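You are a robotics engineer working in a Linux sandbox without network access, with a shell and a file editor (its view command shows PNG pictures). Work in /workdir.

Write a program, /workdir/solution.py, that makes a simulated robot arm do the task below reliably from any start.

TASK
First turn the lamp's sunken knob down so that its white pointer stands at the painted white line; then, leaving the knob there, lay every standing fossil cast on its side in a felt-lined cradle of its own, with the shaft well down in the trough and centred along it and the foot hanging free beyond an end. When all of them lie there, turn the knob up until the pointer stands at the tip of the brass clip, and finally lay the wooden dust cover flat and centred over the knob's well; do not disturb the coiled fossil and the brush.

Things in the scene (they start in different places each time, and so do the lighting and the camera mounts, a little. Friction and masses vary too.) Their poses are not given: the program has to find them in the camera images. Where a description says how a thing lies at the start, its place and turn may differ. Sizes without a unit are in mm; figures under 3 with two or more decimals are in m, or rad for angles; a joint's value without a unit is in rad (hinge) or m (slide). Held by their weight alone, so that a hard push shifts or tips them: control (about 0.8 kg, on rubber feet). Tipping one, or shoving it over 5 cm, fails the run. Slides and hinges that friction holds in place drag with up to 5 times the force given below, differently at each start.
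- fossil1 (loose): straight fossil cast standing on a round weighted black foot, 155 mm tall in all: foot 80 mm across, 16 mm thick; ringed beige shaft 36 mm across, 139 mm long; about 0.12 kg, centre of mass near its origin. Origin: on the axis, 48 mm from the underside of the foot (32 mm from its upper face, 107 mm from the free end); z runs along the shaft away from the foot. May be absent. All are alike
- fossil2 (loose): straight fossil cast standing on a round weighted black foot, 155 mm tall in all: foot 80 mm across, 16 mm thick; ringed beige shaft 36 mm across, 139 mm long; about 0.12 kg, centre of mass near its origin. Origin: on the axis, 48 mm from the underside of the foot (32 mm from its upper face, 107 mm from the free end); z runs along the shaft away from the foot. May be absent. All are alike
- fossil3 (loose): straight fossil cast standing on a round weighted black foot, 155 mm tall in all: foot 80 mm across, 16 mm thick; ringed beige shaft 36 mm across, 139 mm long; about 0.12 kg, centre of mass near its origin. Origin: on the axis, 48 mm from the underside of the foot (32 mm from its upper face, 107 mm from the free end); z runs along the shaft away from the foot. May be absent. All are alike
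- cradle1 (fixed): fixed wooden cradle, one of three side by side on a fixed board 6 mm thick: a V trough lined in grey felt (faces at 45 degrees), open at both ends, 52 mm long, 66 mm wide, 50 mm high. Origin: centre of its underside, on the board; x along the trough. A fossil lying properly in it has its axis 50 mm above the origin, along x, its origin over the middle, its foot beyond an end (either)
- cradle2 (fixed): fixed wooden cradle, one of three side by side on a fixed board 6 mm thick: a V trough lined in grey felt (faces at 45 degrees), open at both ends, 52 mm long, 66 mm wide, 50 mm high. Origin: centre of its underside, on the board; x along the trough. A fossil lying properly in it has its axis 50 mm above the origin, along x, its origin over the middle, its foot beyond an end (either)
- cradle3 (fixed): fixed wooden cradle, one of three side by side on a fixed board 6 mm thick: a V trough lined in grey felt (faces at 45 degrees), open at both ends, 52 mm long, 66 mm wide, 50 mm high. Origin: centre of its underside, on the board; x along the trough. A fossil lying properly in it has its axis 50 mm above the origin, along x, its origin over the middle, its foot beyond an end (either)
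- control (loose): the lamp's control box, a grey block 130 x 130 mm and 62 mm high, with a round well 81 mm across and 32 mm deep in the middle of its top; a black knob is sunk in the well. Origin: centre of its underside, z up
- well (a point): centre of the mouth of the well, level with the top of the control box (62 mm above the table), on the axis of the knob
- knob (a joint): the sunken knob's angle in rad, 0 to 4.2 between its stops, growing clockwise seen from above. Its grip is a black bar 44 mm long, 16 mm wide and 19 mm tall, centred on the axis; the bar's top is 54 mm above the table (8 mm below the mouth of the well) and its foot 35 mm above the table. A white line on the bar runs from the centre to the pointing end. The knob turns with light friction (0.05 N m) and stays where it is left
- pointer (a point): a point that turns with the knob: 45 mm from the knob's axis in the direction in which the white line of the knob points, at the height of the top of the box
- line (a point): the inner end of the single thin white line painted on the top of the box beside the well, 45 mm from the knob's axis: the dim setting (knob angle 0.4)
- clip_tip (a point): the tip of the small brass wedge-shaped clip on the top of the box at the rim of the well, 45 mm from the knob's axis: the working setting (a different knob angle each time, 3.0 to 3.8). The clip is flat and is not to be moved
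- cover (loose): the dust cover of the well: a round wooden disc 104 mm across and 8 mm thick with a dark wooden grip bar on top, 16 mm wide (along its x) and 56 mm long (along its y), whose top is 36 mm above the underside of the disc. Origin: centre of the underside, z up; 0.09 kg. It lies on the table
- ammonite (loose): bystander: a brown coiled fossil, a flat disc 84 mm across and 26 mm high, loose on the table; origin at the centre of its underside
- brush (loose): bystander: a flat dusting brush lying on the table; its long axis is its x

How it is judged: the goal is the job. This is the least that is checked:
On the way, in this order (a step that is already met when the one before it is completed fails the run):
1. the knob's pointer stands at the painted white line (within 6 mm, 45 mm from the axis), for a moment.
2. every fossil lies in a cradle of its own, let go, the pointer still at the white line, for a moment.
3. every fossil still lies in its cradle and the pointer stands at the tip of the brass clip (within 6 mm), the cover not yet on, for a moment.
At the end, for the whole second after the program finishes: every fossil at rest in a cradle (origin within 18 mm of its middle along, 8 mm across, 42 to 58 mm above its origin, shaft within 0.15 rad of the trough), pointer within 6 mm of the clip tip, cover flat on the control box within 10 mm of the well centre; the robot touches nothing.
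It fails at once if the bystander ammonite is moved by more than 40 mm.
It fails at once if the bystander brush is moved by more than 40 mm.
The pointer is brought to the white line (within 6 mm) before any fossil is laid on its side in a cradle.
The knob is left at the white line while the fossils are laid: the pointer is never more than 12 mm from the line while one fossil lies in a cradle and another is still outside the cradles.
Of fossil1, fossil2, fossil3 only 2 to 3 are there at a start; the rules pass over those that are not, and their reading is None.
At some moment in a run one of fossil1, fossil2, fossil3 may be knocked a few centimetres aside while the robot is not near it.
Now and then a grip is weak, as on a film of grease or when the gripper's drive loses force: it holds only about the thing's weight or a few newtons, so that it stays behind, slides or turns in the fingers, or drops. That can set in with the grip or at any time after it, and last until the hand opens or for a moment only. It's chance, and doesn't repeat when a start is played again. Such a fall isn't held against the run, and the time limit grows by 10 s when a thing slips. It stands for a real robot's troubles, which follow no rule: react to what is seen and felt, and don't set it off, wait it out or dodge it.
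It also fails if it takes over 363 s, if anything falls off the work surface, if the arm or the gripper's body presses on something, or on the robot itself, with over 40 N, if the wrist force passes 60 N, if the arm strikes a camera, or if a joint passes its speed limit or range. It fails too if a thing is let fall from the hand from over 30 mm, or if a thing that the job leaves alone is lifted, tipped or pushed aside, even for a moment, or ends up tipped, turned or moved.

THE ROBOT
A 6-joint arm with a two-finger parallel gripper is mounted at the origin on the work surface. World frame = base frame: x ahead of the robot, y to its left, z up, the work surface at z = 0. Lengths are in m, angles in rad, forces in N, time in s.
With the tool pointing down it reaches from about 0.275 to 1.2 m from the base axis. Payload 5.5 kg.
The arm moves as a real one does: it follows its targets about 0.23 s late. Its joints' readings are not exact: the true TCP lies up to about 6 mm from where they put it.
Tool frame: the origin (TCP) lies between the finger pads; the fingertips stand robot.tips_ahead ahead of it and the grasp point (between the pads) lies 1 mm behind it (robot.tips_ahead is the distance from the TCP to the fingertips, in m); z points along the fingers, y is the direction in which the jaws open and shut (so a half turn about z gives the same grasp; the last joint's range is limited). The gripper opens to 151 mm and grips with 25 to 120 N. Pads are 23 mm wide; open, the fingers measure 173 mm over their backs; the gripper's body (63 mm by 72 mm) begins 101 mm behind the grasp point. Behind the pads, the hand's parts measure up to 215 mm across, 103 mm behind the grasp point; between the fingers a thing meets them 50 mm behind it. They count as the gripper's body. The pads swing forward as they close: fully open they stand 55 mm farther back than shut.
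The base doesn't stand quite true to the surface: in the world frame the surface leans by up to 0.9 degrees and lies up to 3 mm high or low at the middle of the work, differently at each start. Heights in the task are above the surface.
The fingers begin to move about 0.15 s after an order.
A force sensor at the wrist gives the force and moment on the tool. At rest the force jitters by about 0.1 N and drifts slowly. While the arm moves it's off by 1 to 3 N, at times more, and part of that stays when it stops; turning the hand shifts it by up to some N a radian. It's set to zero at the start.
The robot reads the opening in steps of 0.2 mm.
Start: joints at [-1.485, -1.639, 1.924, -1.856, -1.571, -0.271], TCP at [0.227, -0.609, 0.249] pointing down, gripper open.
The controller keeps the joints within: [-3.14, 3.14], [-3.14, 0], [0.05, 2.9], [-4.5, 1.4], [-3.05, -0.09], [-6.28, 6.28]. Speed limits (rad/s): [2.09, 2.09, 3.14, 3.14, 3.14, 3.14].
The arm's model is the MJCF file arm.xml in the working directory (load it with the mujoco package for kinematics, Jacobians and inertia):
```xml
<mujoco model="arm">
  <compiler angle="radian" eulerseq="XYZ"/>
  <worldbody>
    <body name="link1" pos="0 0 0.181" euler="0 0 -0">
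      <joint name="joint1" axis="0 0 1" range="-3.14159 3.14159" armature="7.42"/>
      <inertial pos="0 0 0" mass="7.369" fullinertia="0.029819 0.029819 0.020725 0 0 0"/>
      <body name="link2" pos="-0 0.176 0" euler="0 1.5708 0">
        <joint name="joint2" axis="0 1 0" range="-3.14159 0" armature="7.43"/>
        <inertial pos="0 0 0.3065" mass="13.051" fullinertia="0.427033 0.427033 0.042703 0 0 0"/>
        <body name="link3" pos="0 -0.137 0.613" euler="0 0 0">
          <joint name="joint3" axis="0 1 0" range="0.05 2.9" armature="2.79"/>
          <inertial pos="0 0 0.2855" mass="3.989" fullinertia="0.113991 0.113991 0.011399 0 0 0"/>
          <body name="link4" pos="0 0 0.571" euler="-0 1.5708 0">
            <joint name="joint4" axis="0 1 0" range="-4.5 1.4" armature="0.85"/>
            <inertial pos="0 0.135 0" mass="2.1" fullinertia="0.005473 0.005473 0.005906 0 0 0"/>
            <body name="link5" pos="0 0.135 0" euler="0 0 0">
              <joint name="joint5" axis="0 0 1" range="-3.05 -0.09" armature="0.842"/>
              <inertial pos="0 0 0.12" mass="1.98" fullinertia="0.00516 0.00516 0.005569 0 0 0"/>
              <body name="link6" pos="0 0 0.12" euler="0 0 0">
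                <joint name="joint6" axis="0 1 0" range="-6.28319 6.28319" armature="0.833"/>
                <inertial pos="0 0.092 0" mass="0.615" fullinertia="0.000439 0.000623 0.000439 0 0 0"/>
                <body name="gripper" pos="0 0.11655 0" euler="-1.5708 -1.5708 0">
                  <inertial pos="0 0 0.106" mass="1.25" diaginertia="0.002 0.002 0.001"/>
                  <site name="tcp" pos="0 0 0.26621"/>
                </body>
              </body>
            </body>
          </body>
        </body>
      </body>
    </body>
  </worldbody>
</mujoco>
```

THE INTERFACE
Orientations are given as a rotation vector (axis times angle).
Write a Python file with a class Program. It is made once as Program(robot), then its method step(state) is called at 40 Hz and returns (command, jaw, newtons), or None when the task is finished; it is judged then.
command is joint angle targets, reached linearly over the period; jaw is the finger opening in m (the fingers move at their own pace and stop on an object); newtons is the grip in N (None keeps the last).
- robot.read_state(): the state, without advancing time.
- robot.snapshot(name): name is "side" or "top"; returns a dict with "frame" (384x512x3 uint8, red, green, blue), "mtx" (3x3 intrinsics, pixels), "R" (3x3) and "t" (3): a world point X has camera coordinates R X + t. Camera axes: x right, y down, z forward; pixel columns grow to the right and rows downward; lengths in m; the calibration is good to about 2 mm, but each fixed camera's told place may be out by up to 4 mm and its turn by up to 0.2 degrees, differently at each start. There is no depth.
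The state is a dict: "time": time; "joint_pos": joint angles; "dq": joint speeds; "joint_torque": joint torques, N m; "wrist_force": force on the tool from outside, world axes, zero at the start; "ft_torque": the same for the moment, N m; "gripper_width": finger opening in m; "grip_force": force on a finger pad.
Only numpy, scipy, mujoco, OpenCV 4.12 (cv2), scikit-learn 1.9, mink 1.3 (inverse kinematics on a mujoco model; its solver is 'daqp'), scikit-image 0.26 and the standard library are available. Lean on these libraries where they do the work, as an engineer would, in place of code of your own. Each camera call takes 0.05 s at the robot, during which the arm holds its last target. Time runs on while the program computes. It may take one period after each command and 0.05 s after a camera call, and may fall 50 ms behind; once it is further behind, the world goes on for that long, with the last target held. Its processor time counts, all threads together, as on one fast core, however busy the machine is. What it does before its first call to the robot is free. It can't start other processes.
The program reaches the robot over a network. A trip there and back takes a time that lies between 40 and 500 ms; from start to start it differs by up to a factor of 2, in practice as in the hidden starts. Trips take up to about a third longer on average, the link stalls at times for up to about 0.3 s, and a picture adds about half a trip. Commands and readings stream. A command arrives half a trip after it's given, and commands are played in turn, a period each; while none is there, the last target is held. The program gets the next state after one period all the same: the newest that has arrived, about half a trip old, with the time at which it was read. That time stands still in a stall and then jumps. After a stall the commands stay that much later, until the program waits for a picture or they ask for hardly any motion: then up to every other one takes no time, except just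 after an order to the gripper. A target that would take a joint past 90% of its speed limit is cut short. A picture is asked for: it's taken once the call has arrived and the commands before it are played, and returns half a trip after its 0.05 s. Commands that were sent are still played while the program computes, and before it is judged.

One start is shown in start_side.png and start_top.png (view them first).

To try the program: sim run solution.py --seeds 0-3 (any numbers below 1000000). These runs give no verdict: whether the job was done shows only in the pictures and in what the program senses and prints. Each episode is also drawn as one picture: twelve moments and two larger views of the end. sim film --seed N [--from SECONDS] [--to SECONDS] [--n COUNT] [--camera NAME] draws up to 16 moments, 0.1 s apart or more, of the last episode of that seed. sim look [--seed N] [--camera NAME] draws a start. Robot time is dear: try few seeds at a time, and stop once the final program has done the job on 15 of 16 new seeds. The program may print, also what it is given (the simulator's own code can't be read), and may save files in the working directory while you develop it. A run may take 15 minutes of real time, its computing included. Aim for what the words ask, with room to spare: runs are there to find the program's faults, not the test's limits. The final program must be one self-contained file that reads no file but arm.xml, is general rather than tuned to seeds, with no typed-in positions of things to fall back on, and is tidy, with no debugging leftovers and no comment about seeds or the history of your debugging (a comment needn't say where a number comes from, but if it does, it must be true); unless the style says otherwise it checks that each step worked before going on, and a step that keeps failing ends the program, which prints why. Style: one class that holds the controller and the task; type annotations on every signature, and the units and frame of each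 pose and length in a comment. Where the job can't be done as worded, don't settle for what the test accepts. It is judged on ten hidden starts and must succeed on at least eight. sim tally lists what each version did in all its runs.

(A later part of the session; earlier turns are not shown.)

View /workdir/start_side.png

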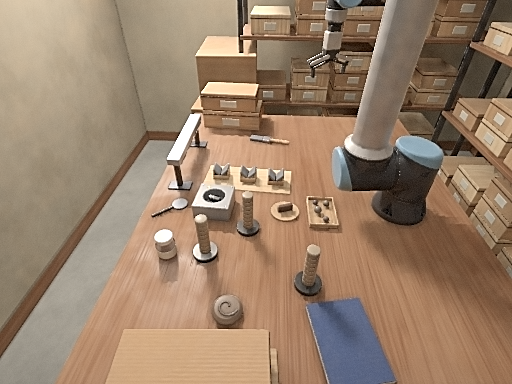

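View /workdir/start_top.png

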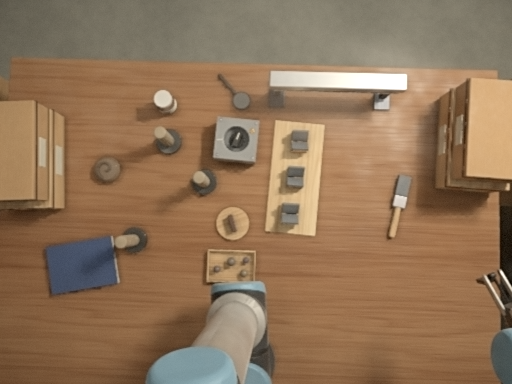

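```bash
cd /workdir; cat >> dev/head.py <<'E'
UNSEEN = (0.0, 0.0, 0.0, 0.0)

# Least outline score at which a thing counts as seen.
SEEN = {"fossil": 0.30, "control": 0.36, "cover": 0.29, "cradle": 0.25, "fingers": 0.25}

PERIOD = 0.025  # s between commands
SPEED_LIMITS = np.array([2.09, 2.09, 3.14, 3.14, 3.14, 3.14])  # rad/s
UP = np.array([0.0, 0.0, 1.0])
TRAVEL_HEIGHT = 0.23  # m, world z of the TCP, at which the hand clears a standing fossil
WRIST_BEHIND = 0.383  # m from the TCP back to the wrist's centre
FINGER_LINK = 0.080  # m, radius of the arc on which the pads swing
BOX_TOP = 0.062  # m above the control's origin
BAR_WIDTH, BAR_OPENING = 0.016, 0.034  # m: the knob's and the cover's bar, and the jaws around one
SHAFT_WIDTH, SHAFT_OPENING = 0.036, 0.070  # m: a fossil's shaft, and the jaws around it
SHAFT_GRIP = 0.070  # m, fossil z of the grasp point: clear of the cradle's end
FOOT_BELOW = 0.048  # m from a fossil's origin to the underside of its foot
SEAT_HEIGHT = 0.050  # m from a cradle's origin up to the axis of a fossil lying in it
KNOB_TOLERANCE = 0.07  # rad, about 3 mm at the pointer
TRIES = 5  # attempts at one step before giving up
E
cat > dev/main.py <<'E'
class Program:
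    """The controller and the task, written as generators that yield one command per period."""

    def __init__(self, robot: Any) -> None:
        cv2.setNumThreads(1)
        self.robot = robot
        self.arm = mink.Configuration(mujoco.MjModel.from_xml_path("arm.xml"))
        self.reach_task = mink.FrameTask("tcp", "site", position_cost=1.0, orientation_cost=0.5)
        self.joint_limits = [mink.ConfigurationLimit(self.arm.model)]
        self.shapes = self._build_shapes()
        self.state: dict[str, Any] = robot.read_state()
        self.joints: Array = np.array(self.state["joint_pos"])  # rad, the last target
        self.opening: float = self.state["gripper_width"]  # m, the last order
        self.newtons = 40.0
        self.gripped: float | None = None  # m, width of what is being carried
        self.home = self._tcp(self.joints)  # TCP pose (world frame) that leaves the work in view
        self.camera_shifts = {"top": np.zeros(3), "side": np.zeros(3)}  # m, camera frame
        self.views: list[View] = []  # top and side, the last taken from home
        self.first_views: list[View] = []  # the same before anything was moved
        self.control = np.eye(4)  # pose, world frame
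        self.cover = np.eye(4)  # pose, world frame
        self.cradles: list[Array] = []  # poses, world frame, x towards the end for the foot
        self.fossils: list[Array] = []  # poses, world frame
        self.stands: list[Array] = []  # m, world frame: the fossils' origins at the start
        self.table = np.zeros(3)  # its world z (m) is this times (x, y, 1)
        self.steps = self._run()

    def step(self, state: dict[str, Any]) -> Command | None:
        """The command for the next period, or None at the end."""
        self.state = state
        return next(self.steps, None)

    # ------------------------------------------------------------------ the task

    def _run(self) -> Steps:
        """Do the whole job, or say why not."""
        try:
            yield from self._retry(self._calibrate, "lining up the cameras")
            yield from self._retry(self._map_scene, "finding the things")
            yield from self._retry(partial(self._set_knob, "line"), "turning the knob down")
            yield from self._retry(self._lay_fossils, "laying the fossils", 2 * TRIES)
            yield from self._retry(partial(self._set_knob, "line"), "keeping the knob down")
            yield from self._retry(partial(self._set_knob, "clip"), "turning the knob up")
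            yield from self._retry(self._lay_cover, "laying the cover")
            if len(self._free_cradles()) > len(self.cradles) - len(self.stands):
                raise RuntimeError("a fossil has left its cradle")
            print("Done.")
        except RuntimeError as error:
            print(f"Stopped: {error}")

    def _retry(self, action: Callable[[], Steps], name: str, tries: int = TRIES) -> Steps:
        """Run a step, which raises RuntimeError if it fails, until it works."""
        for _ in range(tries):
            try:
                yield from action()
                return
            except RuntimeError as error:
                print(f"{self.state['time']:.0f} s, {name}: {error}")
                yield from self._let_go()
                yield from self._go_home()
        raise RuntimeError(f"{name} failed {tries} times")

    def _calibrate(self) -> Steps:
        """Shift both cameras so that they see the fingertips where the arm believes them to be."""
        yield from self._go_home()
        control, score = self._scan("control", 0.0, np.arange(6) * np.pi / 12, 3)[0]
        if score < SEEN["control"]:
            raise RuntimeError("the control box is not to be seen")
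        tip = self.robot.tips_ahead
        fingers = [self._block((-0.0115, -0.007, tip - 0.034), (0.0115, 0.007, tip), BLACK),
                   self._block((-0.012, -0.008, tip - 0.05), (0.012, 0.008, tip - 0.028), UNSEEN)]
        slant = self._pose(turn=(1.0, 0, 0)) @ self._downward(np.zeros(3), np.pi / 2)
        self.opening = 0.0
        shifts: dict[str, list[Array]] = {name: [] for name in self.camera_shifts}
        for index, aside in enumerate((0.03, -0.01, -0.05)):
            spot = self._pose(control[:3, 3] + (aside, -0.09, 0.125)) @ slant
            if index == 0:
                yield from self._travel(spot)
            yield from self._move(spot, 0.15)
            tcp = self._tcp(self.joints)
            for name, view, empty in zip(shifts, self._look(), self.views):
                change = {**view, **{level: view[level] - empty[level] for level in ("fine", "coarse")}}
                seen, score = self._fit(fingers, tcp, [change], (0.016, 0.024, 0, 0, 0, 0))
                if score > SEEN["fingers"]:
                    told, true = (view["R"] @ pose[:3, 3] + view["t"] for pose in (tcp, seen))
                    shifts[name].append(true * np.linalg.norm(told) / np.linalg.norm(true) - told)
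        if min(map(len, shifts.values())) < 2:
            raise RuntimeError("the fingertips are not to be seen")
        for name, found in shifts.items():
            self.camera_shifts[name] += np.median(found, axis=0)
        yield from self._go_home()

    def _map_scene(self) -> Steps:
        """Find every thing and the plane of the table."""
        yield from self._go_home()
        self.first_views = self.views
        self.control = self._scan("control", 0.0, np.arange(6) * np.pi / 12, 2)[0][0]
        self.cover = self._scan("cover", 0.0, np.arange(6) * np.pi / 6, 2)[0][0]
        self.cradles = self._find_cradles()
        self.fossils = self._standing_fossils()[:3]
        if len(self.fossils) < 2:
            raise RuntimeError("fewer than two fossils are to be seen")
        self.stands = [pose[:3, 3] for pose in self.fossils]
        ground = np.array([self.control[:3, 3], *(stand - FOOT_BELOW * UP for stand in self.stands),
                           *(pose[:3, 3] - 0.006 * UP for pose in self.cradles)])
        plane = Ridge(alpha=0.01).fit(ground[:, :2], ground[:, 2])
        self.table = np.append(plane.coef_, plane.intercept_)

    def _set_knob(self, mark: str) -> Steps:
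        """Bring the pointer to the "line" or the "clip", and see that it stands there."""
        headings = self._read_dial()
        # The knob's angle grows clockwise and is 0.4 at the line; its dead range lies opposite 2.1.
        now, wanted = ((0.4 + headings["line"] - headings[name] + 1.0) % (2 * np.pi) - 1.0
                       for name in ("pointer", mark))
        if abs(wanted - now) < KNOB_TOLERANCE:
            return
        centre = self._apply(self.control, (0.041 + self.robot.tips_ahead) * UP)
        grasp = self._nearer_flip(self._downward(centre, headings["pointer"]), wanted - now)
        self.opening = BAR_OPENING
        yield from self._travel(grasp)
        yield from self._move(self._raised(grasp, 0.03), 0.15)
        yield from self._move(grasp, 0.015, limit=6.0)
        yield from self._close(BAR_WIDTH, 40.0)
        turned = self.joints + (0, 0, 0, 0, 0, wanted - now)
        yield from self._follow(np.array([self.joints, turned]), 0.6 + abs(wanted - now) / 0.7, 30.0)
        yield from self._let_go()
        yield from self._go_home()
        headings = self._read_dial()
        miss = (headings["pointer"] - headings[mark] + np.pi) % (2 * np.pi) - np.pi
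        if abs(miss) > KNOB_TOLERANCE:
            raise RuntimeError(f"the pointer is {miss:.2f} rad off the {mark}")

    def _lay_fossils(self) -> Steps:
        """Lay the fossils that are not yet in cradles, nearest first, checking after each."""
        self._find_fossils()
        while loose := self._loose_fossils():
            distances = [cdist([self.fossils[i][:3, 3]], [c[:3, 3] for c in self.cradles]).min() for i in loose]
            yield from self._lay_fossil([loose[i] for i in np.argsort(distances)])
            yield from self._go_home()
            self._find_fossils()
            if len(self._loose_fossils()) >= len(loose):
                raise RuntimeError("the fossil does not lie properly in its cradle")

    def _lay_fossil(self, choices: list[int]) -> Steps:
        """Carry the first of these fossils that can be taken to a free cradle."""
        self.opening = SHAFT_OPENING
        for _ in range(TRIES):
            index, grasp, seat = self._plan_pick(choices)
            yield from self._travel(self._backed(grasp, 0.09))
            if not self._track_fossils(index):
                break
        else:
            raise RuntimeError("the fossils keep moving")
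        fossil = self.fossils.pop(index)
        yield from self._move(self._backed(grasp, 0.09), 0.15)
        yield from self._move(self._backed(grasp, 0.03), 0.08)
        yield from self._move(grasp, 0.025, limit=8.0)
        yield from self._close(SHAFT_WIDTH, 60.0)
        held = np.linalg.inv(grasp) @ fossil  # pose of the fossil in the tool frame
        yield from self._carry(held, seat)
        held, firm = self._fossil_in_hand(held)
        if not firm:
            yield from self._stand_again(held)
            raise RuntimeError("the fossil slipped in the fingers and was stood on the table")
        target = self._aligned(self._tcp(self.joints) @ held, seat[:3, 3], seat[:3, 2]) @ np.linalg.inv(held)
        yield from self._move(self._raised(target, 0.045), 0.05)
        yield from self._move(self._raised(target, 0.006), 0.025, limit=6.0)
        yield from self._touch_down(0.014, 0.003)
        yield from self._let_go()

    def _carry(self, held: Array, goal: Array) -> Steps:
        """Take the held fossil (pose in the tool frame) to just above a goal pose (world frame)."""
        _, paths = self._plan_carry(self.joints, held, goal)
        for path, speed in zip(paths, (0.12, 0.25, 0.12)):
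            yield from self._follow(path, self._duration(path, speed), 30.0)

    def _stand_again(self, held: Array) -> Steps:
        """Stand the held fossil (pose in the tool frame) on a free place where one stood before."""
        room = cdist(self.stands, self._obstacles(self.fossils)).min(axis=1)
        tcp = self._tcp(self.joints)
        stand = self.stands[int(np.argmax(room))]
        yield from self._carry(held, self._aligned(tcp @ held, stand, UP))
        held, _ = self._fossil_in_hand(held)
        target = self._aligned(self._tcp(self.joints) @ held, stand, UP) @ np.linalg.inv(held)
        yield from self._move(self._raised(target, 0.006), 0.025, limit=6.0)
        yield from self._touch_down(0.014, 0.002)

    def _lay_cover(self) -> Steps:
        """Lay the cover over the well, and see that it lies flat and centred."""
        self._find_cover()
        well = self._apply(self.control, BOX_TOP * UP)
        grasp = self._nearer_flip(self.cover @ self._downward((0.015 + self.robot.tips_ahead) * UP, np.pi / 2))
        held = np.linalg.inv(grasp) @ self.cover  # pose of the cover in the tool frame
        self.opening = BAR_OPENING
        yield from self._travel(self._backed(grasp, 0.032))
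        yield from self._move(self._backed(grasp, 0.032), 0.15)
        yield from self._move(grasp, 0.015, limit=6.0)
        yield from self._close(BAR_WIDTH, 40.0)
        target = self._aligned(self.cover, well, UP) @ np.linalg.inv(held)
        yield from self._move(self._raised(grasp, max(target[2, 3] + 0.028 - grasp[2, 3], 0.01)), 0.08)
        yield from self._move(self._raised(target, 0.028), 0.12)
        expected = self._tcp(self.joints) @ held
        seen, _ = self._fit(self.shapes["cover"], expected, self._look()[1:], (0.003, 0, 0.02, 0, 0, 0))
        sunk = float(np.clip(expected[2, 3] - seen[2, 3], 0, 0.02))
        yield from self._move(self._raised(target, 0.005 + sunk), 0.02, limit=6.0)
        yield from self._touch_down(0.012 + sunk, 0.002)
        yield from self._let_go()
        yield from self._go_home()
        self._find_cover()
        miss = self.cover[:3, 3] - well
        if np.linalg.norm(miss[:2]) > 0.005 or abs(miss[2]) > 0.006:
            raise RuntimeError(f"the cover lies {1000 * np.linalg.norm(miss):.0f} mm off the well")
        self.fossils = self._cradled_fossils()

    # ------------------------------------------------------------------ finding things

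    def _look(self) -> list[View]:
        """The top and the side view, lined up with the arm."""
        shots = {name: self.robot.snapshot(name) for name in self.camera_shifts}
        return [self._prepare({**shot, "t": shot["t"] + self.camera_shifts[name]})
                for name, shot in shots.items()]

    def _table_height(self, point: Array) -> Array:
        """World z (m) of the table under one or more points (m, world frame)."""
        return point[..., :2] @ self.table[:2] + self.table[2]

    def _find_cradles(self) -> list[Array]:
        """Poses (world frame) of the three cradles: the best candidates that stand in a row."""
        found = [fit for fit in self._scan("cradle", 0.006, np.arange(8) * np.pi / 8, 14)
                 if fit[1] > SEEN["cradle"]]
        best, row = 0.0, None
        for trio in combinations(found, 3):
            places = np.array([pose[:2, 3] for pose, _ in trio])
            near, other, far = np.sort(pdist(places))
            total = sum(score for _, score in trio)
            if 0.08 < near and other < min(0.16, near + 0.03) and far > 0.94 * (near + other) and total > best:
                best, row = total, [pose[:3, 3] for pose, _ in trio]
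        if row is None:
            raise RuntimeError("no row of three cradles is to be seen")
        across = np.linalg.svd(np.array(row)[:, :2] - np.mean(row, axis=0)[:2])[2][1]
        across *= np.sign(across @ (self.control[:2, 3] - row[0][:2]))
        return [self._fit(self.shapes["cradle"], self._pose(place, (0, 0, np.arctan2(across[1], across[0]))),
                          self.views, (0.005, 0.005, 0.005, 0, 0, 0.25))[0] for place in row]

    def _read_dial(self) -> dict[str, float]:
        """Find the control again; give the headings (rad, world) of its pointer, line and clip."""
        top = self.views[0]
        shape = self.shapes["control"]
        self.control, score = self._fit(shape, self.control, self.views, (0.02, 0.02, 0.004, 0, 0, 0.2))
        if score < SEEN["control"]:
            raise RuntimeError("the control box is not to be seen")
        centre = self._fit(shape, self.control, [top], (0.003, 0.003, 0, 0, 0, 0))[0][:3, 3]
        angles = np.radians(np.arange(0, 360, 0.5))
        rays = np.column_stack([np.cos(angles), np.sin(angles), np.zeros_like(angles)])
        frame = top["frame"].astype(np.float32)
        headings = {}
        for name, image, inner, outer, height, width in (  # m, m, m above the table, rad
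                ("pointer", top["luma"], 0.008, 0.020, 0.054, 0.12),
                ("clip", frame[..., 0] - frame[..., 2], 0.048, 0.057, BOX_TOP, 0.06),
                ("line", frame[..., 2], 0.046, 0.059, BOX_TOP, 0.02)):
            points = centre + height * UP + np.linspace(inner, outer, 12)[:, None, None] * rays
            profile = cv2.remap(image, self._project(top, points), None, cv2.INTER_CUBIC).mean(axis=0)
            sigma = width / angles[1]
            peaks = gaussian_filter1d(profile, sigma, mode="wrap") - gaussian_filter1d(profile, 4 * sigma, mode="wrap")
            if name == "line":  # it lies 2.6 to 3.4 rad anticlockwise of the clip
                peaks[np.cos(angles - headings["clip"] - 3.0) < np.cos(0.55)] = 0
            if peaks.max() < 2.0:
                raise RuntimeError(f"the {name} is not to be seen")
            headings[name] = float(angles[peaks.argmax()])
        headings["pointer"] = self._stripe_heading(top, centre + 0.054 * UP, headings["pointer"])
        return headings

    def _stripe_heading(self, view: View, centre: Array, rough: float) -> float:
        """Heading (rad, world) of the knob's white stripe, which starts near `centre` (m, world)."""
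        along, across = np.linspace(0.004, 0.018, 15), np.linspace(-0.006, 0.006, 25)  # m
        points = self._apply(self._pose(centre, (0, 0, rough)), np.array(list(product(along, across, [0.0]))))
        patch = cv2.remap(view["luma"], self._project(view, points.reshape(15, 25, 3)), None, cv2.INTER_CUBIC)
        white = (patch - np.median(patch, axis=1, keepdims=True)).clip(1e-3) ** 2
        slope = np.polyfit(along, white @ across / white.sum(axis=1), 1)[0]
        return rough + 0.5 * float(np.arctan(slope))

    def _is_fossil(self, pose: Array, score: float, views: list[View]) -> bool:
        """Whether a fit (pose in the world frame) is good and has a beige shaft rather than a grey one."""
        axis = self._apply(pose, np.linspace(0.05, 0.1, 8)[:, None] * UP)
        yellowness = views[0]["fine"][..., 2]
        shaft = cv2.remap(yellowness, self._project(views[0], axis[None]), None, cv2.INTER_LINEAR)
        return score > SEEN["fossil"] and bool(np.median(shaft) > 0.55 * np.median(yellowness))

    def _standing_fossils(self) -> list[Array]:
        """Poses (world frame) of the fossils that stand on the table, best seen first."""
        return self._distinct([pose for pose, score in self._scan("fossil", FOOT_BELOW, [0.0], 8)
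                               if self._is_fossil(pose, score, self.views)])

    def _cradled_fossils(self) -> list[Array]:
        """Poses (world frame) of the fossils that lie in or nearly in cradles."""
        found = []
        for cradle, end in product(self.cradles, (1, -1)):
            pose, score = self._fit(self.shapes["fossil"], self._seat(cradle, end), self.views,
                                    (0.012, 0.012, 0.008, 0.15, 0.15, 0.15))
            if self._is_fossil(pose, score, self.views):
                found.append((pose, score))
        return self._distinct([found[i][0] for i in np.argsort([-score for _, score in found])])

    @staticmethod
    def _distinct(poses: list[Array]) -> list[Array]:
        """The poses (world frame) that are not second sightings of an earlier one."""
        kept: list[Array] = []
        for pose in poses:
            if all(np.linalg.norm(pose[:3, 3] - other[:3, 3]) > 0.05 for other in kept):
                kept.append(pose)
        return kept

    def _find_fossils(self) -> None:
        """Find all the fossils, however they lie."""
        self.fossils = self._distinct(self._cradled_fossils() + self._standing_fossils())[:len(self.stands)]
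        while len(self.fossils) < len(self.stands):
            turns = [self._pose(turn=(0, 0, yaw)) @ self._pose(turn=(0, tilt, 0))
                     for tilt, count in ((0.0, 1), (0.4, 8), (0.9, 12), (1.35, 20), (1.73, 24), (2.1, 16))
                     for yaw in np.arange(count) * 2 * np.pi / count]
            found = [pose for pose, score in self._hunt("fossil", turns, (0.034, 0.05, 0.07, 0.09, 0.11))
                     if self._is_fossil(pose, score, self.views)]
            known = len(self.fossils)
            self.fossils = self._distinct(self.fossils + found)[:known + 1]
            if len(self.fossils) == known:
                raise RuntimeError("a fossil is not to be seen")

    def _track_fossils(self, index: int) -> bool:
        """Look at the standing fossils again, if fossil `index` is one; say whether any has moved."""
        if self.fossils[index][2, 2] < 0.99:
            return False
        views, moved = self._look(), False
        steps = np.arange(-0.07, 0.071, 0.005)
        for other, before in enumerate(self.fossils):
            if before[2, 2] < 0.99:
                continue
            guess = self._search(self.shapes["fossil"], [before], np.array(list(product(steps, steps, [0.0]))),
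                                 views, 1)[0]
            pose, score = self._fit(self.shapes["fossil"], guess, views, (0.005, 0.005, 0, 0, 0, 0))
            if score < 0.8 * SEEN["fossil"] and other == index:
                raise RuntimeError("the fossil is no longer where it stood")
            if score > SEEN["fossil"] and np.linalg.norm(pose[:3, 3] - before[:3, 3]) > 0.004:
                self.fossils[other], moved = pose, True
        return moved

    def _fossil_in_hand(self, held: Array) -> tuple[Array, bool]:
        """The held fossil's pose (tool frame) as seen, and whether it is still about as expected."""
        shape, views, tcp = self.shapes["fossil"], self._look(), self._tcp(self.joints)
        pose, score = self._fit(shape, tcp @ held, views, (0.012, 0.012, 0.012, 0.15, 0.15, 0.15))
        if score < SEEN["fossil"] + 0.04:
            guesses = [tcp @ self._pose(turn=(0, swing, 0)) @ held @ self._pose(-slide * UP)
                       for swing in np.arange(-1.8, 1.81, 0.15) for slide in np.arange(-0.01, 0.041, 0.01)]
            guess = self._search(shape, guesses, np.array(list(product((-0.007, 0, 0.007), repeat=3))), views, 1)[0]
            other, other_score = self._fit(shape, guess, views, (0.008, 0.008, 0.008, 0.15, 0.15, 0.15))
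            if other_score > score:
                pose, score = other, other_score
        if score < 0.8 * SEEN["fossil"]:
            raise RuntimeError("the fossil is not to be seen in the hand")
        seen = np.linalg.inv(tcp) @ pose
        return seen, bool(seen[:3, 2] @ held[:3, 2] > np.cos(0.3))

    def _find_cover(self) -> None:
        """Find the cover: on the control, on the table, or wherever else it has fallen."""
        steps = np.arange(-0.06, 0.061, 0.005)
        yaws = np.arange(8) * np.pi / 8
        guesses = [self._pose(self._apply(self.control, BOX_TOP * UP), (0, 0, yaw)) for yaw in yaws]
        guess = self._search(self.shapes["cover"], guesses, np.array(list(product(steps, steps, [0.0]))),
                             self.views, 1)[0]
        fits = [self._fit(self.shapes["cover"], guess, self.views, (0.006, 0.006, 0.006, 0, 0, 0.3)),
                self._scan("cover", 0.0, yaws, 2)[0]]
        if max(score for _, score in fits) < SEEN["cover"] + 0.05:
            leans = [np.zeros(3)] + [tilt * np.array([np.cos(a), np.sin(a), 0]) for tilt in (0.35, 0.7)
                                     for a in np.arange(8) * np.pi / 4]
            turns = [self._pose(turn=lean) @ self._pose(turn=(0, 0, yaw)) for lean in leans for yaw in yaws[::2]]
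            fits += self._hunt("cover", turns, (0.005, 0.02, 0.035, 0.05, 0.065))
        self.cover, score = fits[int(np.argmax([score for _, score in fits]))]
        if score < SEEN["cover"]:
            raise RuntimeError("the cover is not to be seen")

    def _hunt(self, name: str, turns: list[Array], heights: Sequence[float]) -> list[tuple[Array, float]]:
        """Likely poses (world frame), best first, of a fallen thing where the top view has changed.

        `turns` are the orientations (world frame) and `heights` (m above the table) the origins to try.
        """
        top, first = self.views[0], self.first_views[0]
        change = np.abs(top["coarse"] - first["coarse"]) @ np.float32((1, 3, 3))
        change *= np.abs(top["coarse"] - cv2.medianBlur(top["fine"], 5)).sum(axis=2) >= 0
        for pose in self.fossils:
            for corners, _, _ in self.shapes["fossil"]:
                hull = cv2.convexHull(self._project(top, self._apply(pose, corners))).astype(np.int32)
                cv2.fillConvexPoly(change, hull, 0)
        spots = np.array([(x, y, 0.04) for x in np.arange(0.2, 0.95, 0.01) for y in np.arange(-0.6, 0.6, 0.01)])
        amount = cv2.remap(cv2.GaussianBlur(change, (0, 0), 7), self._project(top, spots[None]), None,
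                           cv2.INTER_LINEAR)[0]
        steps = np.arange(-0.048, 0.049, 0.008)
        shifts = np.array(list(product(steps, steps, heights)))
        fits = []
        for _ in range(len(self.stands) + 2):
            spot = spots[amount.argmax()]
            amount[np.linalg.norm(spots - spot, axis=1) < 0.08] = 0
            guesses = [self._pose((*spot[:2], self._table_height(spot))) @ turn for turn in turns]
            fits += [self._fit(self.shapes[name], guess, self.views, (0.012, 0.012, 0.014, 0.3, 0.3, 0.3))
                     for guess in self._search(self.shapes[name], guesses, shifts, self.views, 2)]
        return [fits[i] for i in np.argsort([-score for _, score in fits])]

    # ------------------------------------------------------------------ planning

    def _seat(self, cradle: Array, end: int = 1) -> Array:
        """Pose (world frame) of a fossil lying in a cradle with its foot at the cradle's +x or -x end."""
        return cradle @ self._pose((0.002 * end, 0, SEAT_HEIGHT), (0, -end * np.pi / 2, 0))

    @staticmethod
    def _lies_in(fossil: Array, cradle: Array) -> bool:
        """Whether a fossil lies well down and centred in a cradle (poses in the world frame)."""
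        local = np.linalg.inv(cradle) @ fossil
        return bool(np.all(np.abs(local[:3, 3] - SEAT_HEIGHT * UP) < (0.010, 0.006, 0.006))
                    and abs(local[0, 2]) > np.cos(0.14))

    def _loose_fossils(self) -> list[int]:
        """Indices of the fossils that lie in no cradle."""
        return [index for index, fossil in enumerate(self.fossils)
                if not any(self._lies_in(fossil, cradle) for cradle in self.cradles)]

    def _free_cradles(self) -> list[Array]:
        """Poses (world frame) of the cradles in which no fossil lies."""
        return [cradle for cradle in self.cradles
                if not any(self._lies_in(fossil, cradle) for fossil in self.fossils)]

    def _obstacles(self, fossils: list[Array]) -> Array:
        """Points (m, world frame) on the control, the cover, the cradles and these fossils."""
        things = [("control", self.control), ("cover", self.cover),
                  *(("cradle", pose) for pose in self.cradles), *(("fossil", pose) for pose in fossils)]
        return np.concatenate([self._apply(pose, self.clouds[name]) for name, pose in things])

    def _clearance(self, tcp: Array, opening: float, obstacles: Array, held: Array | None = None) -> float:
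        """Gap (m) from the hand at a pose (world frame), and a fossil held in it (pose in the tool
        frame), to the obstacle points (m, world frame) and from the hand to the table."""
        half = opening / 2
        hand = np.array([  # blocks: centre and half size (m, tool frame)
            [(0, 0, -0.002), (0.012, half + 0.011, 0.019)], [(0, 0, -0.065), (0.022, half + 0.032, 0.045)],
            [(0, 0, -0.185), (0.036, 0.042, 0.085)], [(0, 0, -0.360), (0.060, 0.060, 0.090)]])
        local = self._apply(np.linalg.inv(tcp), obstacles)
        gap = np.linalg.norm((np.abs(local - hand[:, :1]) - hand[:, 1:]).clip(0), axis=2).min()
        centres = self._apply(tcp, hand[:, 0])
        above = centres[:, 2] - hand[:, 1] @ np.abs(tcp[2, :3]) - self._table_height(centres)
        gap = min(gap, 3 * above.min())
        if held is not None:
            local = self._apply(np.linalg.inv(tcp @ held), obstacles)
            radial = np.linalg.norm(local[:, :2], axis=1)
            for radius, middle, half in ((0.040, -0.040, 0.008), (0.018, 0.0375, 0.0695)):  # m, fossil frame
                gap = min(gap, np.hypot((radial - radius).clip(0), (np.abs(local[:, 2] - middle) - half).clip(0)).min())
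        return float(gap)

    def _plan_pick(self, choices: list[int]) -> tuple[int, Array, Array]:
        """A fossil of the choices, the TCP pose to grasp it and its pose in a cradle (world frame)."""
        for margin, index in product((0.018, 0.004), choices):
            fossil = self.fossils[index]
            obstacles = self._obstacles(self.fossils[:index] + self.fossils[index + 1:])
            options = []
            for slant, around, along in product((0.96, 1.25, 1.55), np.arange(36) * np.pi / 18,
                                                (SHAFT_GRIP, SHAFT_GRIP + 0.015)):
                grasp = (fossil @ self._pose(along * UP, (0, 0, around))
                         @ self._pose(turn=(0, np.pi - slant, 0)) @ self._pose(0.003 * UP))
                wrist = self._backed(grasp, WRIST_BEHIND)[:3, 3]
                if grasp[2, 2] < -0.5 and 0.38 < np.hypot(*wrist[:2]) < 1.0:
                    # Best is a level jaw axis, and a hand that leans the way it will at the cradle.
                    cost = 3 * abs(grasp[2, 1]) - 0.5 * grasp[:3, 2] @ self.cradles[0][:3, 0] + grasp[2, 2]
                    options.append((cost + 20 * (along - SHAFT_GRIP), len(options), grasp))
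            for _, _, grasp in sorted(options):
                if min(self._clearance(self._backed(grasp, back), SHAFT_OPENING, obstacles)
                       for back in (0.0, 0.045, 0.09)) > margin:
                    grasp = self._nearer_flip(grasp)
                    if (seat := self._choose_seat(index, grasp, margin)) is not None:
                        return index, grasp, seat
        raise RuntimeError("no fossil can be reached")

    def _choose_seat(self, index: int, grasp: Array, margin: float) -> Array | None:
        """Pose (world frame) in the outermost free cradle where the hand has `margin` (m) of room."""
        held = np.linalg.inv(grasp) @ self.fossils[index]
        others = self.fossils[:index] + self.fossils[index + 1:]
        obstacles = self._obstacles(others)
        free = self._free_cradles()
        for cradle in (free[i] for i in np.argsort([-np.hypot(*pose[:2, 3]) for pose in free])):
            seat = self._seat(cradle)  # its x points up: roll it until the hand comes from above
            seat = seat @ self._pose(turn=(0, 0, np.pi - np.arctan2(held[2, 1], held[2, 0])))
            if (all(np.linalg.norm(pose[:3, 3] - seat[:3, 3]) > 0.075 for pose in others)
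                    and self._clearance(seat @ np.linalg.inv(held), SHAFT_OPENING, obstacles) > margin / 2):
                return seat
        return None

    def _plan_carry(self, joints: Array, held: Array, goal: Array) -> tuple[float, list[Array]]:
        """Clearance (m) and joint paths (up, across, down) that carry the held fossil (pose in the
        tool frame) to above a goal pose (world frame), as low as is safe."""
        obstacles, start = self._obstacles(self.fossils), self._tcp(joints)
        end = goal @ np.linalg.inv(held)
        origin = (start @ held)[:3, 3]
        best: tuple[float, list[Array]] = (-1.0, [])
        for height, long_way in product((0.13, 0.16, 0.20, 0.25), (False, True)):  # m, world z of the origin
            lifted = self._raised(start, max(height - origin[2], 0.02))
            over = self._raised(end, height - goal[2, 3])
            poses = self._between(lifted, over, held[:3, 3], True, long_way)
            gap = min(self._clearance(pose, SHAFT_WIDTH, obstacles, held) for pose in poses)
            if gap > best[0]:
                try:
                    up = self._solve(joints, self._between(start, lifted))
                    across = self._solve(up[-1], poses)
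                    best = (gap, [up, across, self._solve(across[-1], self._between(over, self._raised(end, 0.045)))])
                except RuntimeError:
                    continue
            if best[0] > 0.022:
                break
        if best[0] <= 0:
            raise RuntimeError("there is no clear way to carry the fossil")
        return best

    def _nearer_flip(self, grasp: Array, turn: float = 0.0) -> Array:
        """A TCP pose (world frame) or its half turn, whichever keeps the last joint nearer the middle
        of its range before and after that joint goes on by `turn` (rad)."""
        options = [grasp, grasp @ self._pose(turn=(0, 0, np.pi))]
        ends = [self._solve(self.joints, self._between(self._tcp(self.joints), self._at_travel_height(pose), arc=True))
                for pose in options]
        return options[int(np.argmin([abs(path[-1, 5] + turn / 2) for path in ends]))]

    def _between(self, start: Array, end: Array, pivot: Sequence[float] = (0, 0, 0), arc: bool = False,
                 long_way: bool = False) -> list[Array]:
        """TCP poses (world frame) from start to end, the hand swinging the short way as it rolls.

        The point `pivot` (m, tool frame) moves on a line, or with `arc` around the base.
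        """
        swing = Rotation.align_vectors([end[:3, 2]], [start[:3, 2]])[0]
        roll = self._yaw(start[:3, :3].T @ swing.inv().as_matrix() @ end[:3, :3])
        roll -= np.copysign(2 * np.pi, roll) * long_way
        first, last = (self._apply(pose, np.array(pivot)) for pose in (start, end))
        count = int(max(np.linalg.norm(last - first) / 0.025, swing.magnitude() / 0.1, abs(roll) / 0.15)) + 3
        places = np.linspace(first, last, count)
        if arc:
            radii = np.linspace(np.hypot(*first[:2]), np.hypot(*last[:2]), count)
            bearings = np.linspace(np.arctan2(first[1], first[0]), np.arctan2(last[1], last[0]), count)
            places[:, :2] = np.column_stack([radii * np.cos(bearings), radii * np.sin(bearings)])
        return [self._pose(place, share * swing.as_rotvec()) @ self._pose(-start[:3, 3]) @ start
                @ self._pose(turn=(0, 0, share * roll)) @ self._pose(-np.array(pivot))
                for place, share in zip(places, np.linspace(0, 1, count))]

    def _tcp(self, joints: Array) -> Array:
        """TCP pose (world frame) at these joint angles (rad)."""
        self.arm.update(joints)
        return self.arm.get_transform_frame_to_world("tcp", "site").as_matrix()

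    def _solve(self, joints: Array, poses: list[Array]) -> Array:
        """Joint angles (rad) that pass through TCP poses (world frame), starting from `joints`."""
        self.arm.update(joints)
        path = []
        for pose in poses:
            self.reach_task.set_target(mink.SE3.from_matrix(pose))
            for _ in range(10):
                if np.linalg.norm(self.reach_task.compute_error(self.arm)) < 5e-5:
                    break
                self.arm.integrate_inplace(
                    mink.solve_ik(self.arm, [self.reach_task], 1.0, "daqp", 1e-6, limits=self.joint_limits), 1.0)
            else:
                raise RuntimeError("a pose is out of the arm's reach")
            path.append(self.arm.q)
        return np.array(path)

    def _downward(self, position: Array, heading: float) -> Array:
        """TCP pose pointing down at a position (m), the pads along `heading` (rad), in the parent frame."""
        return self._pose(position, (0, 0, heading)) @ self._pose(turn=(np.pi, 0, 0))

    def _raised(self, pose: Array, height: float) -> Array:
        """A pose (world frame) moved up by `height` (m)."""
        return self._pose(height * UP) @ pose

    def _backed(self, tcp: Array, distance: float) -> Array:
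        """A TCP pose (world frame) drawn back along the fingers by `distance` (m)."""
        return tcp @ self._pose(-distance * UP)

    def _at_travel_height(self, tcp: Array) -> Array:
        """A TCP pose (world frame) raised, if need be, to the travel height."""
        return self._raised(tcp, max(TRAVEL_HEIGHT - tcp[2, 3], 0.0))

    def _aligned(self, pose: Array, position: Array, axis: Array) -> Array:
        """A pose moved to a position (m) and turned the least that puts its z along `axis` (world frame)."""
        swing = Rotation.align_vectors([axis], [pose[:3, 2]])[0].as_rotvec()
        return self._pose(position, swing) @ self._pose(-pose[:3, 3]) @ pose

    # ------------------------------------------------------------------ moving

    def _wait(self, seconds: float) -> Steps:
        """Hold the last target."""
        for _ in range(round(seconds / PERIOD)):
            yield self.joints, self.opening, self.newtons

    def _settle(self) -> Steps:
        """Wait until the arm is read to have arrived."""
        for _ in range(round(2.0 / PERIOD)):
            yield from self._wait(PERIOD)
            if np.abs(self.state["joint_pos"] - self.joints).max() < 6e-4:
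                return

    def _duration(self, path: Array, speed: float) -> float:
        """Time (s) for a joint path (rad) at a mean TCP speed (m/s), the joints well within their limits."""
        length = np.linalg.norm(self._tcp(path[-1])[:3, 3] - self._tcp(path[0])[:3, 3])
        fastest = (np.abs(np.diff(path, axis=0)) / SPEED_LIMITS).max() * (len(path) - 1)
        return 0.25 + max(length / speed, fastest / 0.35)

    def _follow(self, path: Array, seconds: float, limit: float) -> Steps:
        """Run along a joint path (rad); fail if the force changes by `limit` (N) or the load is lost."""
        curve = CubicSpline(np.linspace(0, 1, len(path)), path)
        force = np.array(self.state["wrist_force"])
        for joints in curve((1 - np.cos(np.linspace(0, np.pi, int(seconds / PERIOD) + 2)[1:])) / 2):
            self.joints = joints
            yield from self._wait(PERIOD)
            if np.linalg.norm(self.state["wrist_force"] - force) > limit:
                yield from self._ease_to(np.array(self.state["joint_pos"]))
                raise RuntimeError("the hand ran into something")
        yield from self._settle()
        if self.gripped is not None and self.state["gripper_width"] < self.gripped / 2:
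            raise RuntimeError("the thing slipped out of the fingers")

    def _ease_to(self, joints: Array) -> Steps:
        """Go straight back to joint angles (rad) that the arm had a moment ago."""
        count = int((np.abs(joints - self.joints) / SPEED_LIMITS).max() / (0.4 * PERIOD)) + 2
        for target in np.linspace(self.joints, joints, count)[1:]:
            self.joints = target
            yield from self._wait(PERIOD)
        yield from self._settle()

    def _move(self, tcp: Array, speed: float, limit: float = 30.0, arc: bool = False) -> Steps:
        """Move to a TCP pose (world frame) at a mean speed (m/s), within a force change `limit` (N)."""
        path = self._solve(self.joints, self._between(self._tcp(self.joints), tcp, arc=arc))
        if np.abs(path[-1] - self.joints).max() > 1e-4:
            yield from self._follow(path, self._duration(path, speed), limit)

    def _travel(self, tcp: Array) -> Steps:
        """Rise to the travel height and go to above a TCP pose (world frame)."""
        yield from self._move(self._at_travel_height(self._tcp(self.joints)), 0.2)
        yield from self._move(self._at_travel_height(tcp), 0.4, arc=True)

    def _go_home(self) -> Steps:
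        """Take the arm out of the cameras' way and look."""
        yield from self._travel(self._nearer_flip(self.home))
        self.views = self._look()

    def _touch_down(self, depth: float, speed: float) -> Steps:
        """Creep down at `speed` (m/s), by `depth` (m) at most, and stop where the load meets its support."""
        yield from self._wait(0.3)
        force = self.state["wrist_force"][2]
        start = self._tcp(self.joints)
        path = self._solve(self.joints, [start, self._raised(start, -depth)])
        for joints in np.linspace(*path, int(depth / speed / PERIOD)):
            self.joints = joints
            yield from self._wait(PERIOD)
            if self.state["wrist_force"][2] - force > 2.0:
                yield from self._ease_to(np.array(self.state["joint_pos"]))
                return
        yield from self._settle()

    def _close(self, width: float, newtons: float) -> Steps:
        """Grip with a force (N) and check that the fingers stop on something `width` (m) wide."""
        self.newtons = newtons
        while self.opening > width - 0.004:  # gently, so that the thing is not struck
            self.opening -= 0.04 * PERIOD
            yield from self._wait(PERIOD)
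        self.opening = 0.0
        for _ in range(round(2.0 / PERIOD)):
            yield from self._wait(PERIOD)
            if self.state["grip_force"] > newtons / 2:
                break
        yield from self._wait(0.3)
        if abs(self.state["gripper_width"] - width) > 0.005:
            raise RuntimeError(f"the fingers closed to {1000 * self.state['gripper_width']:.0f} mm")
        self.gripped = width

    def _let_go(self) -> Steps:
        """Open the fingers if they hold anything, and draw them back if they are low."""
        self.gripped = None
        if self.opening == 0.0 and self.state["gripper_width"] > 0.005:
            self.opening = self.state["gripper_width"]
            wide = self.opening + (0.024 if self.opening > 0.028 else 0.014)
            while self.opening < wide:
                self.opening += 0.03 * PERIOD
                yield from self._wait(PERIOD)
            for _ in range(round(2.0 / PERIOD)):
                yield from self._wait(PERIOD)
                if self.state["gripper_width"] > wide - 0.002:
                    break
        tcp = self._tcp(self.joints)
        if tcp[2, 3] < TRAVEL_HEIGHT - 0.01:
            yield from self._move(self._backed(tcp, 0.045), 0.06, limit=45.0)

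E
python - <<'E'
s=open('dev/head.py').read()
s=s.replace("import Generator, Sequence","import Callable, Generator, Sequence").replace("from scipy.optimize","from scipy.ndimage import gaussian_filter1d\nfrom scipy.optimize").replace("import cdist","import cdist, pdist").replace("import Rotation\n","import Rotation\nfrom sklearn.linear_model import Ridge\n")
s=s.replace("FINGER_LINK = 0.080  # m, radius of the arc on which the pads swing\n","")
v=open('dev/vis.py').read()
v=v.replace("yaws: Sequence[float], views: list[View],\n              count: int)","yaws: Sequence[float], count: int)").replace("pose, views, span)\n","pose, self.views, span)\n").replace("shifts, views, count)]","shifts, self.views, count)]")
v=v.replace("plate = [(0.001, 0.0255), (0.0255, 0.050), (0.032, 0.0435), (0.0075, 0.019)]","plate = [(-0.004, 0.0205), (0.0255, 0.050), (0.032, 0.0435), (0.0025, 0.014)]")
v=v.replace('''    # ------------------------------------------------------------------ outline fitting
''','''    @staticmethod
    def _cloud(parts: list[Part]) -> Array:
        """Points (m, thing frame) about 12 mm apart that fill the outside of a thing."""
        shares = np.linspace(0, 1, 14)[:, None, None]
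        points = []
        for corners, _, _ in parts:
            edges = corners[ConvexHull(corners).simplices]
            for first, second in combinations(range(3), 2):
                points.append((edges[:, first] * shares + edges[:, second] * (1 - shares)).reshape(-1, 3))
        cloud = np.concatenate(points)
        return cloud[np.unique((cloud / 0.012).round(), axis=0, return_index=True)[1]]

    # ------------------------------------------------------------------ outline fitting
''')
m=open('dev/main.py').read().replace("        self.state: dict","        self.clouds = {name: self._cloud(parts) for name, parts in self.shapes.items()}\n        self.state: dict")
m=m.replace('''        change *= np.abs(top["coarse"] - cv2.medianBlur(top["fine"], 5)).sum(axis=2) >= 0\n''','')
open('solution.py','w').write(s+"\n\n"+m+v)
E
cat > dev/off.py <<'E'
import pickle,time,sys,os
os.chdir('/workdir'); sys.path.insert(0,'/workdir')
from solution import *
class Fake:
    tips_ahead=.017
    def read_state(s): return dict(joint_pos=np.array([-1.485,-1.639,1.924,-1.856,-1.571,-0.271]),gripper_width=.15,time=0,wrist_force=np.zeros(3))
    def snapshot(s,n): return s.d[n][0]
def draw(p,views,items,Z=3):
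    ims=[]
    for v in views:
        im=cv2.resize(v['frame'],None,fx=Z,fy=Z,interpolation=cv2.INTER_CUBIC)
        for n,T in items:
            o=p._outline(p.shapes[n] if isinstance(n,str) else n,T,v,2.5)
            for u in p._project(v,p._apply(T,o[0])): cv2.circle(im,tuple(((u+.5)*Z-.5).round().astype(int).tolist()),1,(0,255,0),-1)
        ims.append(im)
    return ims
np.set_printoptions(precision=3,suppress=True,linewidth=200)
E
cat > dev/t4.py <<'E'
from off import *
def one(i):
    r=Fake(); r.d=pickle.load(open(f'data/s{i}.pkl','rb')); p=Program(r); t=time.time(); o=[i]
    try:
        for _ in p._map_scene(): pass
        o+=['32322222333233323322332323333332'[i],len(p.fossils),'%.1fs'%(time.time()-t),np.array([p._yaw(c) for c in p.cradles]),np.sort(pdist([c[:2,3] for c in p.cradles]))[:2]]
        h=p._read_dial(); o+=[np.array([(0.4+h['line']-h[n])%(2*np.pi) for n in('pointer','clip')]+[(h['line']-p._yaw(p.control))%(np.pi/2)])]
        while p._loose_fossils():
            t=time.time(); L=p._loose_fossils(); L.sort(key=lambda k:cdist([p.fossils[k][:3,3]],[c[:3,3] for c in p.cradles]).min())
            k,g,seat=p._plan_pick(L); f=p.fossils.pop(k)
            q=p._solve(p.joints,p._between(p._tcp(p.joints),g,arc=True))[-1]
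            gap,P=p._plan_carry(q,np.linalg.inv(g)@f,seat); p.fossils.append(seat); A=np.concatenate(P)
            o+=['[hd %.0f gap %.0f h %.2f q3 %.2f q5 %.1f..%.1f roll %.1f T%.1f]'%(np.degrees(np.arctan2(g[1,2],g[0,2])),gap*1e3,(p._tcp(P[1][0])@np.linalg.inv(g)@f)[2,3],A[:,2].max(),A[:,4].min(),A[:,4].max(),A[-1,5]-A[0,5],time.time()-t)]
    except RuntimeError as e: o+=['ERR',e]
    return ' '.join(map(str,o))
import multiprocessing as mp
for l in mp.Pool(4).map(one,range(32)): print(l)
E
OMP_NUM_THREADS=1 python dev/t4.py
```

```text
0 3 3 3.1s [1.614 1.717 1.719] [0.112 0.119] [2.512 3.734 0.109] [hd 90 gap 23 h 0.13 q3 2.35 q5 -1.2..-0.9 roll 3.1 T0.0] [hd 90 gap 32 h 0.13 q3 2.50 q5 -1.3..-0.8 roll 2.7 T0.0] [hd 90 gap 38 h 0.16 q3 2.38 q5 -1.4..-0.6 roll 2.2 T0.1]
1 2 2 3.0s [1.498 1.336 1.512] [0.113 0.118] [2.238 3.358 0.114] [hd 90 gap 26 h 0.13 q3 2.53 q5 -1.1..-0.9 roll 3.3 T0.0] [hd 90 gap 36 h 0.16 q3 2.41 q5 -1.2..-0.7 roll -3.7 T0.1]
2 3 3 3.1s [1.747 1.778 1.774] [0.117 0.12 ] [2.296 3.681 0.123] [hd 100 gap 46 h 0.16 q3 2.32 q5 -1.3..-0.9 roll 3.0 T0.1] [hd 100 gap 28 h 0.13 q3 2.51 q5 -1.4..-0.8 roll 2.6 T0.0] [hd 100 gap 42 h 0.16 q3 2.21 q5 -1.5..-0.7 roll 2.2 T0.1]
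3 2 2 3.1s [1.397 1.377 1.516] [0.113 0.118] [2.444 3.603 0.148] [hd 80 gap 39 h 0.16 q3 2.42 q5 -1.2..-0.6 roll 2.4 T0.1] [hd 80 gap 38 h 0.16 q3 2.60 q5 -1.3..-0.6 roll 1.9 T0.1]
4 2 2 3.1s [1.735 1.791 1.753] [0.113 0.114] [2.395 3.393 0.134] [hd 100 gap 41 h 0.16 q3 2.47 q5 -1.2..-0.9 roll -3.2 T0.1] [hd 100 gap 39 h 0.16 q3 2.16 q5 -1.3..-0.7 roll 2.7 T0.1]
5 2 2 3.1s [1.578 1.502 1.558] [0.114 0.12 ] [2.122 3.105 0.111] [hd 90 gap 50 h 0.16 q3 2.55 q5 -1.2..-0.8 roll 3.1 T0.1] [hd 90 gap 46 h 0.16 q3 2.36 q5 -1.2..-0.7 roll -3.7 T0.1]
6 2 2 3.1s [1.435 1.437 1.353] [0.11  0.116] [2.553 3.315 0.143] [hd 80 gap 38 h 0.16 q3 2.21 q5 -1.2..-0.7 roll 2.6 T0.1] [hd 80 gap 44 h 0.16 q3 2.65 q5 -1.3..-0.6 roll 2.2 T0.1]
7 2 2 3.0s [1.69  1.783 1.699] [0.111 0.115] [1.896 3.672 0.13 ] [hd 100 gap 43 h 0.16 q3 2.12 q5 -1.3..-0.8 roll 2.7 T0.1] [hd 110 gap 24 h 0.13 q3 2.49 q5 -1.4..-0.9 roll -3.4 T0.0]
8 3 3 3.0s [1.509 1.342 1.483] [0.111 0.115] [2.407 3.699 0.115] [hd 90 gap 38 h 0.16 q3 2.39 q5 -1.2..-0.9 roll -3.2 T0.1] [hd 90 gap 44 h 0.16 q3 2.52 q5 -1.2..-0.8 roll -3.5 T0.1] [hd 90 gap 29 h 0.16 q3 2.19 q5 -1.4..-0.7 roll -4.0 T0.1]
9 3 3 2.8s [1.584 1.684 1.72 ] [0.113 0.121] [1.987 3.175 0.113] [hd 90 gap 27 h 0.13 q3 2.53 q5 -1.2..-0.8 roll 2.9 T0.0] [hd 90 gap 44 h 0.16 q3 2.19 q5 -1.3..-0.7 roll 2.4 T0.1] [hd 90 gap 48 h 0.16 q3 2.38 q5 -1.4..-0.7 roll 2.3 T0.1]
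10 3 3 3.0s [1.429 1.452 1.413] [0.107 0.118] [2.065 3.315 0.131] [hd 80 gap 47 h 0.16 q3 2.58 q5 -1.2..-0.8 roll 3.0 T0.1] [hd 80 gap 42 h 0.16 q3 2.28 q5 -1.2..-0.7 roll 2.5 T0.1] [hd 80 gap 23 h 0.13 q3 2.58 q5 -1.3..-0.6 roll 2.0 T0.0]
11 2 2 2.9s [1.707 1.513 1.629] [0.115 0.116] [2.02  3.699 0.11 ] [hd 100 gap 39 h 0.16 q3 2.24 q5 -1.2..-0.9 roll -3.2 T0.1] [hd 100 gap 48 h 0.16 q3 2.32 q5 -1.2..-0.6 roll -3.7 T0.1]
12 3 3 3.0s [1.564 1.543 1.444] [0.114 0.116] [2.565 3.131 0.145] [hd 90 gap 34 h 0.16 q3 2.29 q5 -1.3..-0.8 roll -3.3 T0.1] [hd 90 gap 34 h 0.16 q3 2.16 q5 -1.3..-0.7 roll -3.7 T0.1] [hd 100 gap 23 h 0.13 q3 2.53 q5 -1.4..-0.9 roll -3.5 T0.0]
13 3 3 2.8s [1.606 1.54  1.592] [0.119 0.12 ] [2.148 3.07  0.117] [hd 90 gap 37 h 0.16 q3 2.41 q5 -1.2..-0.8 roll 3.0 T0.1] [hd 90 gap 34 h 0.13 q3 2.56 q5 -1.2..-0.7 roll 2.7 T0.0] [hd 90 gap 37 h 0.16 q3 2.29 q5 -1.3..-0.6 roll -4.0 T0.1]
14 3 3 3.0s [1.595 1.595 1.768] [0.111 0.111] [2.493 3.603 0.156] [hd 90 gap 36 h 0.16 q3 2.27 q5 -1.2..-0.8 roll 3.1 T0.1] [hd 90 gap 34 h 0.16 q3 2.24 q5 -1.2..-0.7 roll 2.7 T0.1] [hd 90 gap 26 h 0.13 q3 2.49 q5 -1.4..-0.7 roll -3.8 T0.0]
15 2 2 3.1s [1.564 1.499 1.584] [0.111 0.121] [2.044 3.035 0.143] [hd 90 gap 40 h 0.16 q3 2.25 q5 -1.2..-0.7 roll -3.5 T0.1] [hd 100 gap 49 h 0.16 q3 2.57 q5 -1.3..-0.8 roll -3.5 T0.1]
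16 3 3 3.0s [1.661 1.711 1.548] [0.114 0.116] [2.548 3.768 0.138] [hd 100 gap 42 h 0.16 q3 2.36 q5 -1.2..-1.0 roll -3.1 T0.1] [hd 100 gap 44 h 0.16 q3 2.33 q5 -1.3..-0.7 roll -3.5 T0.1] [hd 100 gap 29 h 0.16 q3 2.12 q5 -1.4..-0.7 roll -3.8 T0.1]
17 3 3 3.0s [1.58  1.649 1.62 ] [0.114 0.116] [2.109 3.498 0.12 ] [hd 90 gap 28 h 0.16 q3 2.46 q5 -1.2..-0.8 roll 3.0 T0.1] [hd 90 gap 28 h 0.16 q3 2.27 q5 -1.3..-0.7 roll 2.5 T0.1] [hd 90 gap 23 h 0.16 q3 2.44 q5 -1.3..-0.6 roll 2.3 T0.1]
18 2 2 3.1s [1.573 1.701 1.712] [0.113 0.115] [1.975 3.158 0.13 ] [hd 90 gap 42 h 0.16 q3 2.47 q5 -1.2..-0.7 roll 2.6 T0.1] [hd 90 gap 40 h 0.16 q3 2.28 q5 -1.3..-0.6 roll 2.3 T0.1]
19 2 2 3.0s [1.507 1.461 1.517] [0.112 0.117] [2.543 3.358 0.145] [hd 100 gap 36 h 0.16 q3 2.52 q5 -1.1..-0.9 roll -2.9 T0.1] [hd 90 gap 38 h 0.16 q3 2.50 q5 -1.2..-0.6 roll -4.1 T0.1]
20 3 3 3.1s [1.719 1.704 1.763] [0.117 0.121] [2.06  3.585 0.1  ] [hd 100 gap 41 h 0.16 q3 1.99 q5 -1.3..-0.8 roll -3.4 T0.1] [hd 100 gap 23 h 0.16 q3 2.23 q5 -1.4..-0.8 roll 2.6 T0.1] [hd 100 gap 31 h 0.13 q3 2.52 q5 -1.4..-0.9 roll -3.6 T0.0]
21 3 3 3.0s [1.426 1.432 1.414] [0.115 0.118] [2.07  3.568 0.142] [hd 80 gap 37 h 0.16 q3 2.34 q5 -1.2..-0.8 roll 3.0 T0.1] [hd 80 gap 37 h 0.16 q3 2.33 q5 -1.2..-0.6 roll 2.2 T0.1] [hd 80 gap 34 h 0.16 q3 2.47 q5 -1.3..-0.6 roll 1.7 T0.1]
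22 2 2 3.1s [1.575 1.52  1.617] [0.117 0.12 ] [1.993 3.14  0.093] [hd 90 gap 39 h 0.16 q3 2.21 q5 -1.3..-0.7 roll 2.7 T0.1] [hd 90 gap 24 h 0.13 q3 2.52 q5 -1.3..-0.8 roll 2.8 T0.0]
23 3 3 2.9s [1.55  1.67  1.653] [0.112 0.113] [2.223 3.62  0.139] [hd 90 gap 39 h 0.16 q3 2.27 q5 -1.3..-0.8 roll 2.8 T0.1] [hd 90 gap 35 h 0.16 q3 2.46 q5 -1.4..-0.7 roll 2.5 T0.1] [hd 90 gap 37 h 0.16 q3 2.43 q5 -1.4..-0.6 roll -4.5 T0.1]
24 2 2 2.9s [1.457 1.471 1.36 ] [0.116 0.116] [2.109 3.158 0.137] [hd 80 gap 27 h 0.16 q3 2.45 q5 -1.2..-0.8 roll 3.1 T0.1] [hd 80 gap 25 h 0.16 q3 2.45 q5 -1.2..-0.6 roll -3.8 T0.1]
25 3 3 2.8s [1.618 1.596 1.662] [0.11 0.12] [2.287 3.07  0.134] [hd 90 gap 31 h 0.13 q3 2.53 q5 -1.3..-0.9 roll 3.1 T0.0] [hd 90 gap 34 h 0.16 q3 2.39 q5 -1.3..-0.7 roll 2.5 T0.1] [hd 90 gap 23 h 0.16 q3 2.56 q5 -1.4..-0.8 roll 2.5 T0.1]
26 3 3 2.8s [1.632 1.806 1.757] [0.115 0.121] [2.339 3.393 0.132] [hd 90 gap 41 h 0.16 q3 2.27 q5 -1.3..-0.8 roll 2.8 T0.1] [hd 90 gap 37 h 0.16 q3 2.25 q5 -1.4..-0.7 roll 2.6 T0.1] [hd 90 gap 41 h 0.16 q3 2.54 q5 -1.5..-0.6 roll 1.8 T0.1]
27 3 3 2.9s [1.621 1.769 1.677] [0.11  0.126] [2.253 3.271 0.149] [hd 90 gap 38 h 0.16 q3 2.21 q5 -1.3..-0.8 roll 2.7 T0.1] [hd 90 gap 39 h 0.16 q3 2.29 q5 -1.3..-0.7 roll 2.5 T0.1] [hd 90 gap 38 h 0.16 q3 2.53 q5 -1.4..-0.6 roll 2.0 T0.1]
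28 3 3 2.8s [1.464 1.524 1.404] [0.115 0.122] [2.273 3.76  0.137] [hd 80 gap 34 h 0.16 q3 2.40 q5 -1.2..-0.7 roll 2.8 T0.1] [hd 80 gap 45 h 0.16 q3 2.51 q5 -1.2..-0.7 roll 2.5 T0.1] [hd 90 gap 37 h 0.13 q3 2.58 q5 -1.3..-0.7 roll -3.6 T0.0]
29 3 3 2.8s [1.803 1.748 1.682] [0.116 0.122] [2.21  3.018 0.104] [hd 100 gap 32 h 0.13 q3 2.05 q5 -1.3..-0.7 roll -3.6 T0.0] [hd 100 gap 28 h 0.16 q3 2.25 q5 -1.4..-0.7 roll 2.5 T0.1] [hd 100 gap 34 h 0.16 q3 2.30 q5 -1.5..-0.6 roll 2.1 T0.1]
30 3 3 3.0s [1.669 1.51  1.737] [0.113 0.113] [2.044 3.803 0.15 ] [hd 100 gap 34 h 0.16 q3 2.16 q5 -1.2..-0.9 roll -3.2 T0.1] [hd 100 gap 39 h 0.16 q3 2.22 q5 -1.3..-0.8 roll -3.5 T0.1] [hd 100 gap 41 h 0.16 q3 2.28 q5 -1.3..-0.7 roll -3.8 T0.1]
31 2 2 2.9s [1.431 1.553 1.554] [0.117 0.123] [2.388 3.507 0.148] [hd 80 gap 50 h 0.16 q3 2.25 q5 -1.2..-0.6 roll 2.5 T0.1] [hd 90 gap 34 h 0.16 q3 2.58 q5 -1.3..-0.8 roll -3.6 T0.1]
```

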